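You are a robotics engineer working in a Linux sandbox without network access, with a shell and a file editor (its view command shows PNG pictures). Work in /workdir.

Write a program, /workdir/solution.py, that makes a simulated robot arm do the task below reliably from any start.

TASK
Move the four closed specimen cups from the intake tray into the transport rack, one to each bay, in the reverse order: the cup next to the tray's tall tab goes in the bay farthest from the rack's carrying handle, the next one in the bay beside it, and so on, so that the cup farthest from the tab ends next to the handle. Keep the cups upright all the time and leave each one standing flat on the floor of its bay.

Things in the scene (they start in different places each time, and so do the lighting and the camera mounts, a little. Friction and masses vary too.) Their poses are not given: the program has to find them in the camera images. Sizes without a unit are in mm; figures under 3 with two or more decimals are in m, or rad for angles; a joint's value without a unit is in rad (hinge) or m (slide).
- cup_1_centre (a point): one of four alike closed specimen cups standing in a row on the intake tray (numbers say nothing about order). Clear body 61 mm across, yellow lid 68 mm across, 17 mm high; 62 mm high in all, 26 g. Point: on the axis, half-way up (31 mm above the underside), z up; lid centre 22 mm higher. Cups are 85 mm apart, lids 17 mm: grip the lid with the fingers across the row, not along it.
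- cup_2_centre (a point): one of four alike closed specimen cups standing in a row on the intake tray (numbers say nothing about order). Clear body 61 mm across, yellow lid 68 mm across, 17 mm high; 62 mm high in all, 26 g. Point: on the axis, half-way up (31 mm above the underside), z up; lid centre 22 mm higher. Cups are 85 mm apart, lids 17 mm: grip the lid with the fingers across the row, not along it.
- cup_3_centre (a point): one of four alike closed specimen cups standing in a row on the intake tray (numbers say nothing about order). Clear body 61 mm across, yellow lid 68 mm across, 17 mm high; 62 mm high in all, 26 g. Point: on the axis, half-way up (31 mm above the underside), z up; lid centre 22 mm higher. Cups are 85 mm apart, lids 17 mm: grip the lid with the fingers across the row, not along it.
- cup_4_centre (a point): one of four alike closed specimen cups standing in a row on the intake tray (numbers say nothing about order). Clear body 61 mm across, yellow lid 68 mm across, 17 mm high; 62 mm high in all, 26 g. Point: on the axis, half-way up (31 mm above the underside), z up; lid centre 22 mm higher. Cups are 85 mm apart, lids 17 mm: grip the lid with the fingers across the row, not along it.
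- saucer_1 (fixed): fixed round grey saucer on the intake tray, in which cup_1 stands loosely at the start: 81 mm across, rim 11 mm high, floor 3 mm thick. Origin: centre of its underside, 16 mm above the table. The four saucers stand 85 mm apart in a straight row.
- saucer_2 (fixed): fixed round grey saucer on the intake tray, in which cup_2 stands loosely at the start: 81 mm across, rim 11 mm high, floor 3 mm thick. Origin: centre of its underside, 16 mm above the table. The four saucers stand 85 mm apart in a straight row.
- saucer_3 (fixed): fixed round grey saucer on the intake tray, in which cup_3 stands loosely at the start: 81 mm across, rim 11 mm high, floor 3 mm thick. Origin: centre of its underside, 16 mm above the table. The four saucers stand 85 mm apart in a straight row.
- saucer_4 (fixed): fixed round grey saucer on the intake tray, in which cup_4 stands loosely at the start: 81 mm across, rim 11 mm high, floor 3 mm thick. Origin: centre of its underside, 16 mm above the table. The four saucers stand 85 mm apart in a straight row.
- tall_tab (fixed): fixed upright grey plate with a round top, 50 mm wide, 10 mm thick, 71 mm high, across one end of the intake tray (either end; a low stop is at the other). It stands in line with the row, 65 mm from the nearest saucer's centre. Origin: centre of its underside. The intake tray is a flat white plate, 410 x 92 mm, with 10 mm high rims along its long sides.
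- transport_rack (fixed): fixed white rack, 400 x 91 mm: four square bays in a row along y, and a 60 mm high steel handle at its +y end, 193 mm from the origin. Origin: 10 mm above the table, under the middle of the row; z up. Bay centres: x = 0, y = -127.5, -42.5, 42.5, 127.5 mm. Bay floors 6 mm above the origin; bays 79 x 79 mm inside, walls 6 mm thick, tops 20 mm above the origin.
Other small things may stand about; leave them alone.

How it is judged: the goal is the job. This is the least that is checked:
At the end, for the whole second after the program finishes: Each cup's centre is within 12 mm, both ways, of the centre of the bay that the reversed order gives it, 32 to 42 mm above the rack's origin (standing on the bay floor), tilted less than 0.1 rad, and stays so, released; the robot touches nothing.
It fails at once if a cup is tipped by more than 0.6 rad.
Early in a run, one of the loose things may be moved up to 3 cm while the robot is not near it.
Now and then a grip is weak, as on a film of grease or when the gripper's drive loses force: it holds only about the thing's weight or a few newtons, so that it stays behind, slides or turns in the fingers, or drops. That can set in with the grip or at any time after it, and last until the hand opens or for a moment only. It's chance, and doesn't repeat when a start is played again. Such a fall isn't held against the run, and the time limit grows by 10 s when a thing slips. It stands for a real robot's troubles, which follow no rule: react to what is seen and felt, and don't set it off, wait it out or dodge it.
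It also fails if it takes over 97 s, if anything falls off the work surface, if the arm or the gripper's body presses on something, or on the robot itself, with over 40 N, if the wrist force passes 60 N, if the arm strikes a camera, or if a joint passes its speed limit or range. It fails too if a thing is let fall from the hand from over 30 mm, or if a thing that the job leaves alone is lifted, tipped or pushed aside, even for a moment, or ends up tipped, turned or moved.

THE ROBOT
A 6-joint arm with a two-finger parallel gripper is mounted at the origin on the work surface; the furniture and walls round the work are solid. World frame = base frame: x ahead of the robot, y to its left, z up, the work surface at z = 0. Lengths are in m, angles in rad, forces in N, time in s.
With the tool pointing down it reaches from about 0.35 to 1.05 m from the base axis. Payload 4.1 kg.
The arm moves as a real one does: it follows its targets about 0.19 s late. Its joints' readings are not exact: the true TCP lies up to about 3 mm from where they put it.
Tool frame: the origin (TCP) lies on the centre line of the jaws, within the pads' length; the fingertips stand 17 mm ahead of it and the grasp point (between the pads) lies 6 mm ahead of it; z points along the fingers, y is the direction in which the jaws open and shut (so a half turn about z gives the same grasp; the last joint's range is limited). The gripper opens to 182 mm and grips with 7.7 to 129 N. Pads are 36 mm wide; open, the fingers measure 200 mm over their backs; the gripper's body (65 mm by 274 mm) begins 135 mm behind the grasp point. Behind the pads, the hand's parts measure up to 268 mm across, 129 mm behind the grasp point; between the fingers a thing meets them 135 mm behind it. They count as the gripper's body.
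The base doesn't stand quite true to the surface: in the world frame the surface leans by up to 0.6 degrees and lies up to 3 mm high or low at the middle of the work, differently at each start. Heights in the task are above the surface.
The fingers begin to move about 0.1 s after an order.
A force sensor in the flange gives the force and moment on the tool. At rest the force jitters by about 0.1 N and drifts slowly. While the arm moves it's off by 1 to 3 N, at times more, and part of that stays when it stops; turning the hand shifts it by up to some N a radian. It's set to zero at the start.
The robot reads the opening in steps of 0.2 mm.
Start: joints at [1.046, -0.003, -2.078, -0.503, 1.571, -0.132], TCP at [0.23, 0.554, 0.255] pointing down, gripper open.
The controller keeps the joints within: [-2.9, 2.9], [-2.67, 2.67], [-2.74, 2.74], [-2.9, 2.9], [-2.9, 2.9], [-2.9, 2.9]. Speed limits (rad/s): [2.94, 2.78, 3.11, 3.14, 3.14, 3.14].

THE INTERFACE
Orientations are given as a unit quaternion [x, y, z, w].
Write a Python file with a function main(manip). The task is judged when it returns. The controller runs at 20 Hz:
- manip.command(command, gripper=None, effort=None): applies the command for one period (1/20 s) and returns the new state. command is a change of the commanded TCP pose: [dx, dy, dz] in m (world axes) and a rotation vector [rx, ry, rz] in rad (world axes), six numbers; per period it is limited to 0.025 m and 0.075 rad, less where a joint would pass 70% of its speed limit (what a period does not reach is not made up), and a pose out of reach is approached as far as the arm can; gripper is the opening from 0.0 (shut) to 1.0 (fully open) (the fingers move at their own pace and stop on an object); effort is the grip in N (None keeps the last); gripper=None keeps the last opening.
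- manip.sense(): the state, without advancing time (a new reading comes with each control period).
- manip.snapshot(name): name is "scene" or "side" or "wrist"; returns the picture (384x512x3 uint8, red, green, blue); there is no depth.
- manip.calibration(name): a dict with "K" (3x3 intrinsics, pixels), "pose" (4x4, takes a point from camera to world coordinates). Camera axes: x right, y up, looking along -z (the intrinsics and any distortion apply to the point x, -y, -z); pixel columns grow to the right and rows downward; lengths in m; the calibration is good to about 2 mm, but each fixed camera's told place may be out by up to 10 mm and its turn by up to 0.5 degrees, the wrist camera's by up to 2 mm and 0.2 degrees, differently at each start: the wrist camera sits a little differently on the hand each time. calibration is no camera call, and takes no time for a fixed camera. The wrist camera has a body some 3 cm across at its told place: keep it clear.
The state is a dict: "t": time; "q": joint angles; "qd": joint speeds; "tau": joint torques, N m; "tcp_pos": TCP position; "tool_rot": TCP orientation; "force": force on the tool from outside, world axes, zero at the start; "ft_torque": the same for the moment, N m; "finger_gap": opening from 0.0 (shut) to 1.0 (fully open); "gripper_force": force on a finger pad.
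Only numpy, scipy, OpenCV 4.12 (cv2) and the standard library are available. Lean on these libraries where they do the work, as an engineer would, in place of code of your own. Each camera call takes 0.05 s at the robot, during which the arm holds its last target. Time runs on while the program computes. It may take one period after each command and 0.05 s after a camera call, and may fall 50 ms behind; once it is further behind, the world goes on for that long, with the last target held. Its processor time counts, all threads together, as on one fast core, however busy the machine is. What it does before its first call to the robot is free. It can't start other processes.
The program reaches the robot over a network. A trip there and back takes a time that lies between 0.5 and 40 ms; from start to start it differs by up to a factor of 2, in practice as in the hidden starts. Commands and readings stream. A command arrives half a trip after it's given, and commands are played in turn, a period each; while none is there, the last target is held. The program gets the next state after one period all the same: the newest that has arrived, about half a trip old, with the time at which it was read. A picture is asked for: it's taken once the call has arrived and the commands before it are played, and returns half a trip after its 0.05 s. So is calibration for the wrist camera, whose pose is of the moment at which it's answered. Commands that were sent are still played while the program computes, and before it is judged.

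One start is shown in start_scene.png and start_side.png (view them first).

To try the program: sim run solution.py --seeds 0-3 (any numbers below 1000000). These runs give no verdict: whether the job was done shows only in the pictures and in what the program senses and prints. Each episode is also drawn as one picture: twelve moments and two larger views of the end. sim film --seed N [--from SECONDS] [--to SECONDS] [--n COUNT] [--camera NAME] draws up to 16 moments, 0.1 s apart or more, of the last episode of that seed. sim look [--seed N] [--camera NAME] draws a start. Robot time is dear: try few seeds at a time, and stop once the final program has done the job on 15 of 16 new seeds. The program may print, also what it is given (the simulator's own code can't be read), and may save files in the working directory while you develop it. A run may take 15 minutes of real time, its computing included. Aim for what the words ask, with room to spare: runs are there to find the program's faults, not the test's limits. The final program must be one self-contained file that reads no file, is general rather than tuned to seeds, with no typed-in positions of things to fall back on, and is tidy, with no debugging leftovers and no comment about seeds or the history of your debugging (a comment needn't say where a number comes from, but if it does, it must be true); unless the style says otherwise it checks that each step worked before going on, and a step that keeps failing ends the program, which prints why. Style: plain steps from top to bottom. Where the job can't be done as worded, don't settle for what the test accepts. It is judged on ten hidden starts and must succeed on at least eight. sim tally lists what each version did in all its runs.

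View /workdir/start_scene.png

View /workdir/start_side.png

```bash
cd /workdir; ls -la; sim --help; sim run --help; sim look --help; nproc; python3 --version
```

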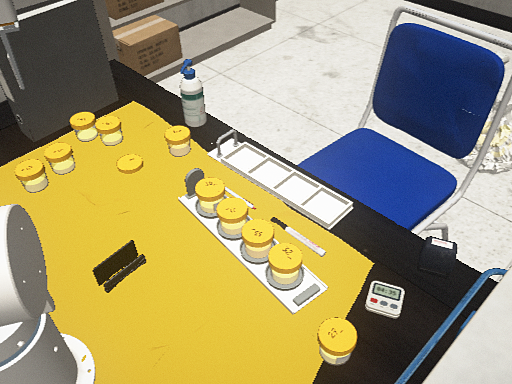

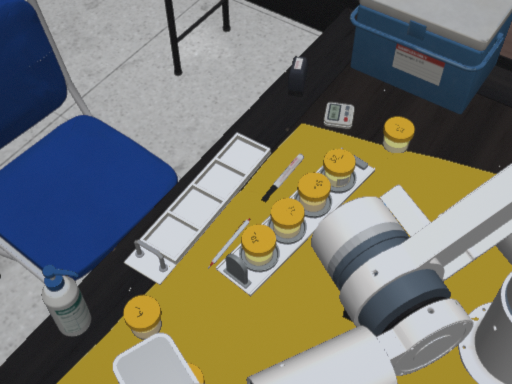

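```text
total 628
drwxr-xr-x  3 agent agent   4096 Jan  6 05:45 .
drwxr-xr-x 23 root  root    4096 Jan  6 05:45 ..
drwxr-xr-x  2 agent agent   4096 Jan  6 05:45 pics
-rw-r--r--  1 agent agent 356651 Jan  1  1970 start_scene.png
-rw-r--r--  1 agent agent 269039 Jan  1  1970 start_side.png
usage: sim [-h] {run,look,film,tally} ...

positional arguments:
  {run,look,film,tally}

options:
  -h, --help            show this help message and exit
usage: sim run [-h] [--seeds SEEDS] [--film] program

positional arguments:
  program

options:
  -h, --help     show this help message and exit
  --seeds SEEDS
  --film
usage: sim look [-h] [--seed SEED] [--camera CAMERA]

options:
  -h, --help       show this help message and exit
  --seed SEED
  --camera CAMERA
4
Python 3.13.15
```

```bash
cd /workdir; for s in 1 2 3 4 5 6; do sim look --seed $s; done; sim look --seed 1 --camera wrist; ls pics; sim tally
```

```text
picture: /workdir/pics/look_1.png
picture: /workdir/pics/look_2.png
picture: /workdir/pics/look_3.png
picture: /workdir/pics/look_4.png
picture: /workdir/pics/look_5.png
picture: /workdir/pics/look_6.png
picture: /workdir/pics/look_7.png
look_1.png
look_2.png
look_3.png
look_4.png
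look_5.png
look_6.png
look_7.png
no runs yet
```

```bash
cd /workdir; python3 -c "
import cv2,numpy as np
I=[cv2.imread(f'pics/look_{i}.png') for i in range(1,8)]
print([i.shape for i in I])
"
```

View /workdir/pics/look_1.png

View /workdir/pics/look_7.png

```text
[(384, 512, 3), (384, 512, 3), (384, 512, 3), (384, 512, 3), (384, 512, 3), (384, 512, 3), (384, 512, 3)]
```

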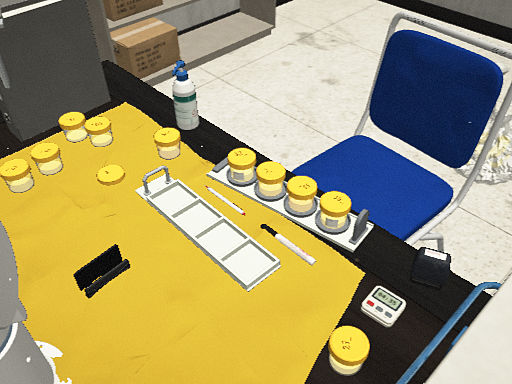

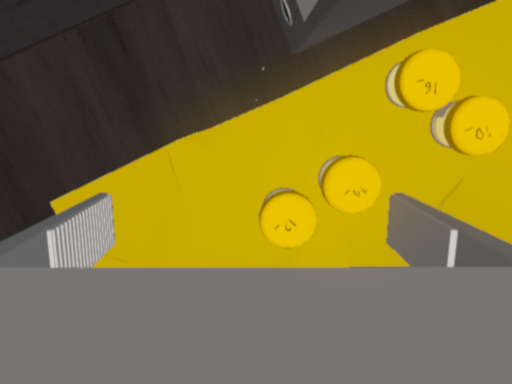

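```bash
cd /workdir; for s in 7 8 9 10; do sim look --seed $s; done; for s in 1 2 3; do sim look --seed $s --camera side; done; python3 -c "
import cv2,numpy as np
I=[cv2.imread(f'pics/look_{i}.png') for i in [2,3,4,5,6,8,9,10,11,12,13,14]]
cv2.imwrite('m.png',np.vstack([np.hstack(I[i:i+3]) for i in (0,3,6,9)]))
"
```

View /workdir/m.png

```text
picture: /workdir/pics/look_8.png
picture: /workdir/pics/look_9.png
picture: /workdir/pics/look_10.png
picture: /workdir/pics/look_11.png
picture: /workdir/pics/look_12.png
picture: /workdir/pics/look_13.png
picture: /workdir/pics/look_14.png
```

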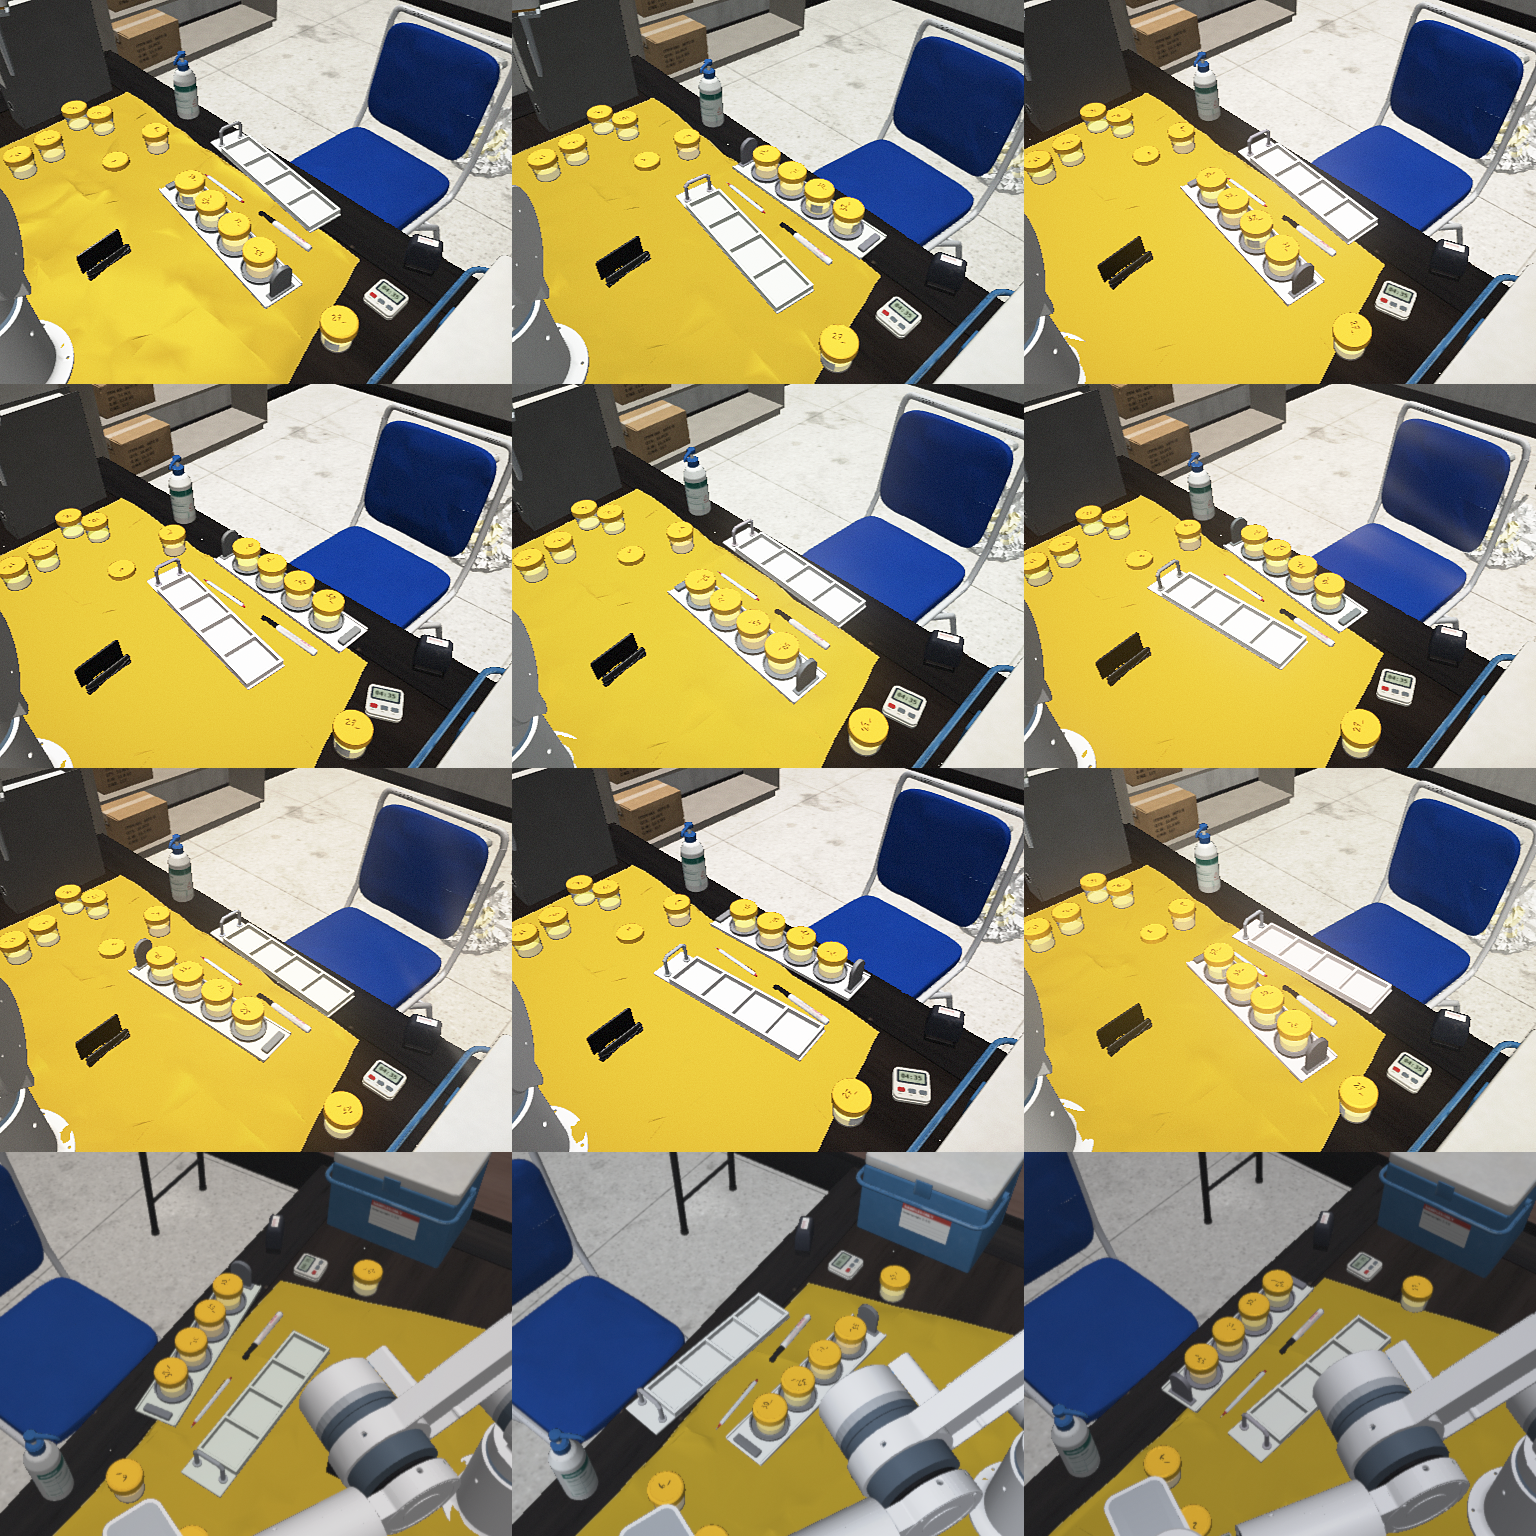

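```bash
cd /workdir; mkdir -p d; cat > probe.py <<'E'
import numpy as np, pickle
def main(manip):
    np.set_printoptions(precision=4,suppress=True)
    s=manip.sense(); print(s)
    o={}
    for n in ("scene","side","wrist"):
        c=manip.calibration(n); print(n,c); o[n]=(manip.snapshot(n),c)
    pickle.dump((s,o),open('d/p0.pkl','wb'))
E
sim run probe.py --seeds 1
```

```text
seed 1: ran (1.6 s)
  peaks (forces smoothed over 0.04 s; joint_speed as a share of its limit): {'wrist_N': 0.03, 'joint_speed': 0.0}
  printed:
    {'t': 0.0, 'q': array([ 1.0465, -0.003 , -2.0784, -0.5032,  1.5708, -0.1315]), 'qd': array([-0.0001,  0.0003, -0.0004,  0.0001,  0.0017,  0.0013]), 'tau': array([ -0.229 , -28.2154,  28.7445,  -6.4904,   0.0063,   0.0171]), 'tcp_pos': array([0.2294, 0.5539, 0.2548]), 'tool_rot': array([ 0.8315,  0.5555, -0.0006,  0.0003]), 'force': array([0., 0., 0.]), 'ft_torque': array([0.0046, 0.003 , 0.0017]), 'gripper_force': 0.0, 'finger_gap': 0.9997804128238912}
    scene {'K': array([[479.4252,   0.    , 262.8932],
           [  0.    , 479.4252, 200.4206],
           [  0.    ,   0.    ,   1.    ]]), 'pose': array([[ 0.7078,  0.4907, -0.5081,  0.0565],
           [-0.7063,  0.4821, -0.5183, -0.5494],
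           [-0.0094,  0.7258,  0.6879,  0.7753],
           [ 0.    ,  0.    ,  0.    ,  1.    ]])}
    side {'K': array([[651.9647,   0.    , 252.5221],
           [  0.    , 651.9647, 189.3494],
           [  0.    ,   0.    ,   1.    ]]), 'pose': array([[-0.845 ,  0.4239, -0.3259,  0.1083],
           [-0.5347, -0.6645,  0.5221,  0.6589],
           [ 0.0048,  0.6155,  0.7881,  1.1191],
           [ 0.    ,  0.    ,  0.    ,  1.    ]])}
    wrist {'K': array([[379.1333,   0.    , 247.5737],
           [  0.    , 379.1333, 185.0351],
           [  0.    ,   0.    ,   1.    ]]), 'pose': array([[ 0.9241,  0.3746,  0.0754,  0.2525],
           [-0.3821,  0.9062,  0.1811,  0.6197],
           [-0.0005, -0.1961,  0.9806,  0.4814],
           [ 0.    ,  0.    ,  0.    ,  1.    ]])}
1 run
```

```bash
cd /workdir; cat > t.py <<'E'
import numpy as np,pickle,cv2
s,o=pickle.load(open('d/p0.pkl','rb'))
def bp(c,u,v,z):
    K,P=c['K'],c['pose']; d=P[:3,:3]@np.array([(u-K[0,2])/K[0,0],-(v-K[1,2])/K[1,1],-1]); return P[:3,3]+d*(z-P[2,3])/d[2]
c=o['scene'][1]
for n,p in dict(c1=(242,158,.081),c4=(335,204,.081),r1=(153,185,.01),r2=(264,278,.01),bottle=(187,125,0),btop=(181,62,.2),dec=(167,136,.062),dec2=(349,340,.062),timer=(383,305,.01),blk=(103,278,0),fridge=(108,108,0),stamp=(430,278,0)).items(): print(n,bp(c,*p).round(3))
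cv2.imwrite('m.png',cv2.resize(o['scene'][0][120:320,110:400,::-1],None,fx=4,fy=4,interpolation=cv2.INTER_CUBIC))
E
python3 t.py
```

View /workdir/m.png

```text
c1 [0.637 0.11  0.081]
c4 [ 0.667 -0.141  0.081]
r1 [0.474 0.254 0.01 ]
r2 [ 0.465 -0.133  0.01 ]
bottle [0.698 0.407 0.   ]
btop [0.695 0.39  0.2  ]
dec [0.581 0.329 0.062]
dec2 [ 0.446 -0.351  0.062]
timer [ 0.578 -0.336  0.01 ]
blk [0.243 0.104 0.   ]
fridge [0.589 0.645 0.   ]
stamp [ 0.704 -0.363  0.   ]
```

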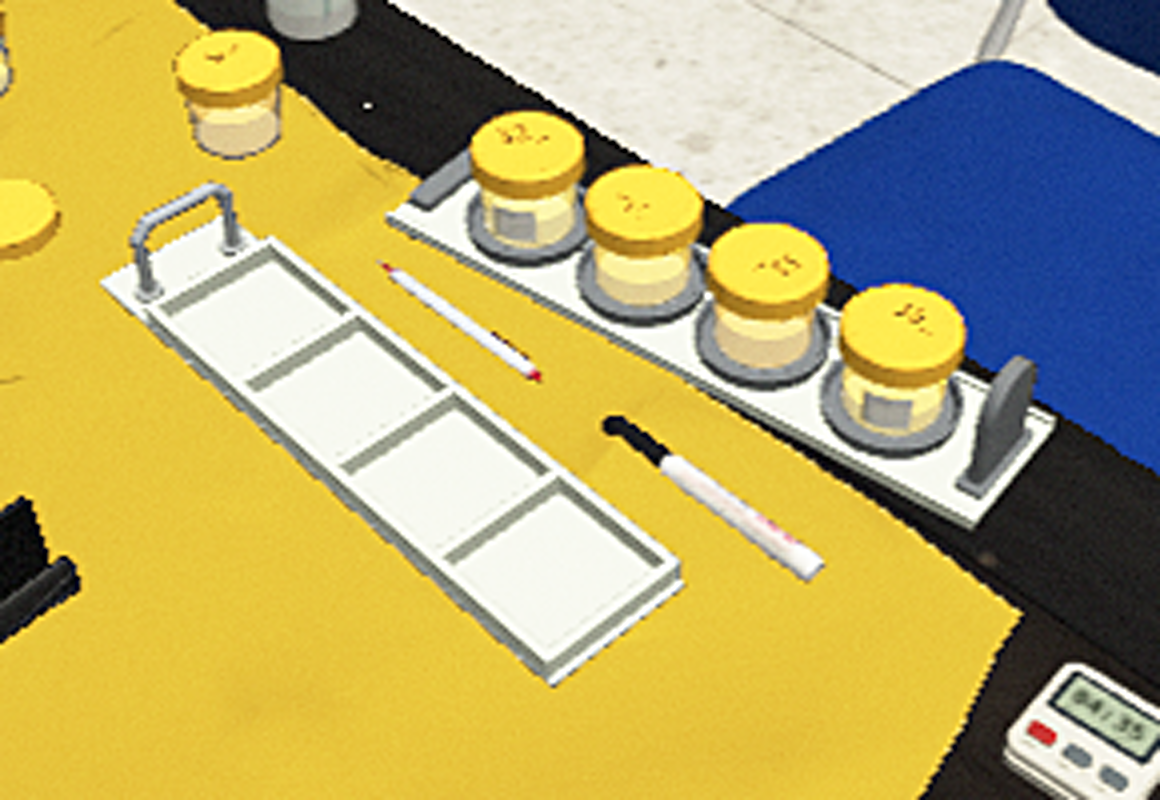

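```bash
cd /workdir; cat > probe.py <<'E'
import numpy as np, pickle, time
from scipy.spatial.transform import Rotation as Ro
def main(manip):
    s=manip.sense(); cur=[s['tcp_pos'].copy(),Ro.from_quat(s['tool_rot'])]
    out=[]; log=[]
    def go(p,yaw,v=0.35):
        R=Ro.from_euler('z',yaw)*Ro.from_euler('x',np.pi)
        d=np.array(p)-cur[0]; r=(R*cur[1].inv()).as_rotvec()
        n=int(max(np.linalg.norm(d)/v,np.linalg.norm(r)/0.9,0.3)*20*1.5)+1
        a=np.diff((1-np.cos(np.linspace(0,np.pi,n+1)))/2)
        for k in a: log.append(manip.command(np.r_[d*k,r*k]))
        cur[:]=[np.array(p),R]
        for k in range(10): log.append(manip.command(np.zeros(6)))
    def snap(names=('wrist',)):
        for n in names: out.append((n,manip.snapshot(n),manip.calibration(n),manip.sense()))
        print(cur[0],manip.sense()['tcp_pos']-cur[0],manip.sense()['force'],manip.sense()['t'])
    snap(('scene','side'))
    go([.53,.02,.33],0); snap(('wrist','scene','side'))
    for x,ys in ((.47,(.1,-.1)),(.65,(-.1,.1))):
        for y in ys:
            go([x,y,.14],np.pi/2); snap()
    pickle.dump((out,log),open('d/s%d.pkl'%(time.time()%100000*10),'wb'))
E
sim run probe.py --seeds 1-3; ls d
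```

```text
seed 1: ran (12.71 s)
  peaks (forces smoothed over 0.04 s; joint_speed as a share of its limit): {'wrist_N': 2.26, 'joint_speed': 0.26}
  printed:
    [0.22940692 0.55392742 0.25476313] [-6.93997376e-06 -7.45582846e-06 -9.02472163e-06] [ 0.05384595  0.25930255 -0.12554166] 0.1583
    [0.53 0.02 0.33] [0.00016579 0.00075121 0.0007022 ] [-4.12828607  0.92963482 -0.1511162 ] 3.6167
    [0.47 0.1  0.14] [ 3.73818778e-04 -2.74584034e-05  9.05106662e-04] [1.67337063 1.57312485 0.11128349] 6.9
    [ 0.47 -0.1   0.14] [0.0002606  0.00131006 0.00065083] [ 0.93616945  2.09265844 -0.32868986] 8.4333
    [ 0.65 -0.1   0.14] [0.00013812 0.00017698 0.00113486] [ 0.65328369  0.91691427 -0.00680763] 9.8667
    [0.65 0.1  0.14] [1.05269559e-04 7.40693331e-05 6.47324422e-04] [ 1.72643276  1.16502158 -0.3103564 ] 11.3917
seed 2: ran (12.56 s)
  peaks (forces smoothed over 0.04 s; joint_speed as a share of its limit): {'wrist_N': 2.26, 'joint_speed': 0.26}
  printed:
    [0.22940823 0.55392856 0.25476254] [ 3.96217181e-06 -5.51935158e-06  1.95381601e-07] [-0.10416246  0.02412483  0.04783131] 0.15
    [0.53 0.02 0.33] [0.00015803 0.00074755 0.00071054] [-1.18937209 -1.39612391  0.03563746] 3.5667
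    [0.47 0.1  0.14] [ 3.71448287e-04 -3.33677292e-05  9.01931006e-04] [ 0.07742318 -0.20144362  0.18400846] 6.825
    [ 0.47 -0.1   0.14] [0.00023674 0.00133279 0.00064069] [-0.2555205   0.34764139 -0.60279915] 8.3333
    [ 0.65 -0.1   0.14] [0.00011809 0.00010881 0.00112951] [ 0.44199704 -0.0940969   0.05847416] 9.7417
    [0.65 0.1  0.14] [1.32315270e-04 5.46020258e-05 6.77938437e-04] [ 0.03395155 -0.24876902 -0.50111305] 11.25
seed 3: ran (12.57 s)
  peaks (forces smoothed over 0.04 s; joint_speed as a share of its limit): {'wrist_N': 2.23, 'joint_speed': 0.26}
  printed:
    [0.22941011 0.55392452 0.25475901] [ 7.31317018e-06 -7.37251340e-06 -3.74279848e-06] [-0.28882964 -0.19214237 -0.11344231] 0.1417
    [0.53 0.02 0.33] [0.00015277 0.00074879 0.00071416] [ 0.01611853 -1.85221379 -0.73278596] 3.5583
    [0.47 0.1  0.14] [ 3.64060057e-04 -3.05468615e-05  9.03244061e-04] [-0.68493221 -0.05534797 -0.18539898] 6.825
    [ 0.47 -0.1   0.14] [0.00023491 0.00133833 0.00064188] [-0.60500125 -0.35794694 -1.10294487] 8.3417
    [ 0.65 -0.1   0.14] [8.67946536e-05 8.76068906e-05 1.11185192e-03] [-0.14193285 -0.4725167  -0.15885513] 9.75
    [0.65 0.1  0.14] [1.21668156e-04 6.37370936e-05 6.76302569e-04] [-0.50231727 -0.47302926 -0.67987803] 11.2583
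seed 1 drawn, picture: /workdir/pics/film_4_1.png
seed 2 drawn, picture: /workdir/pics/film_4_2.png
seed 3 drawn, picture: /workdir/pics/film_4_3.png
3 run
p0.pkl
s144616.pkl
s144618.pkl
```

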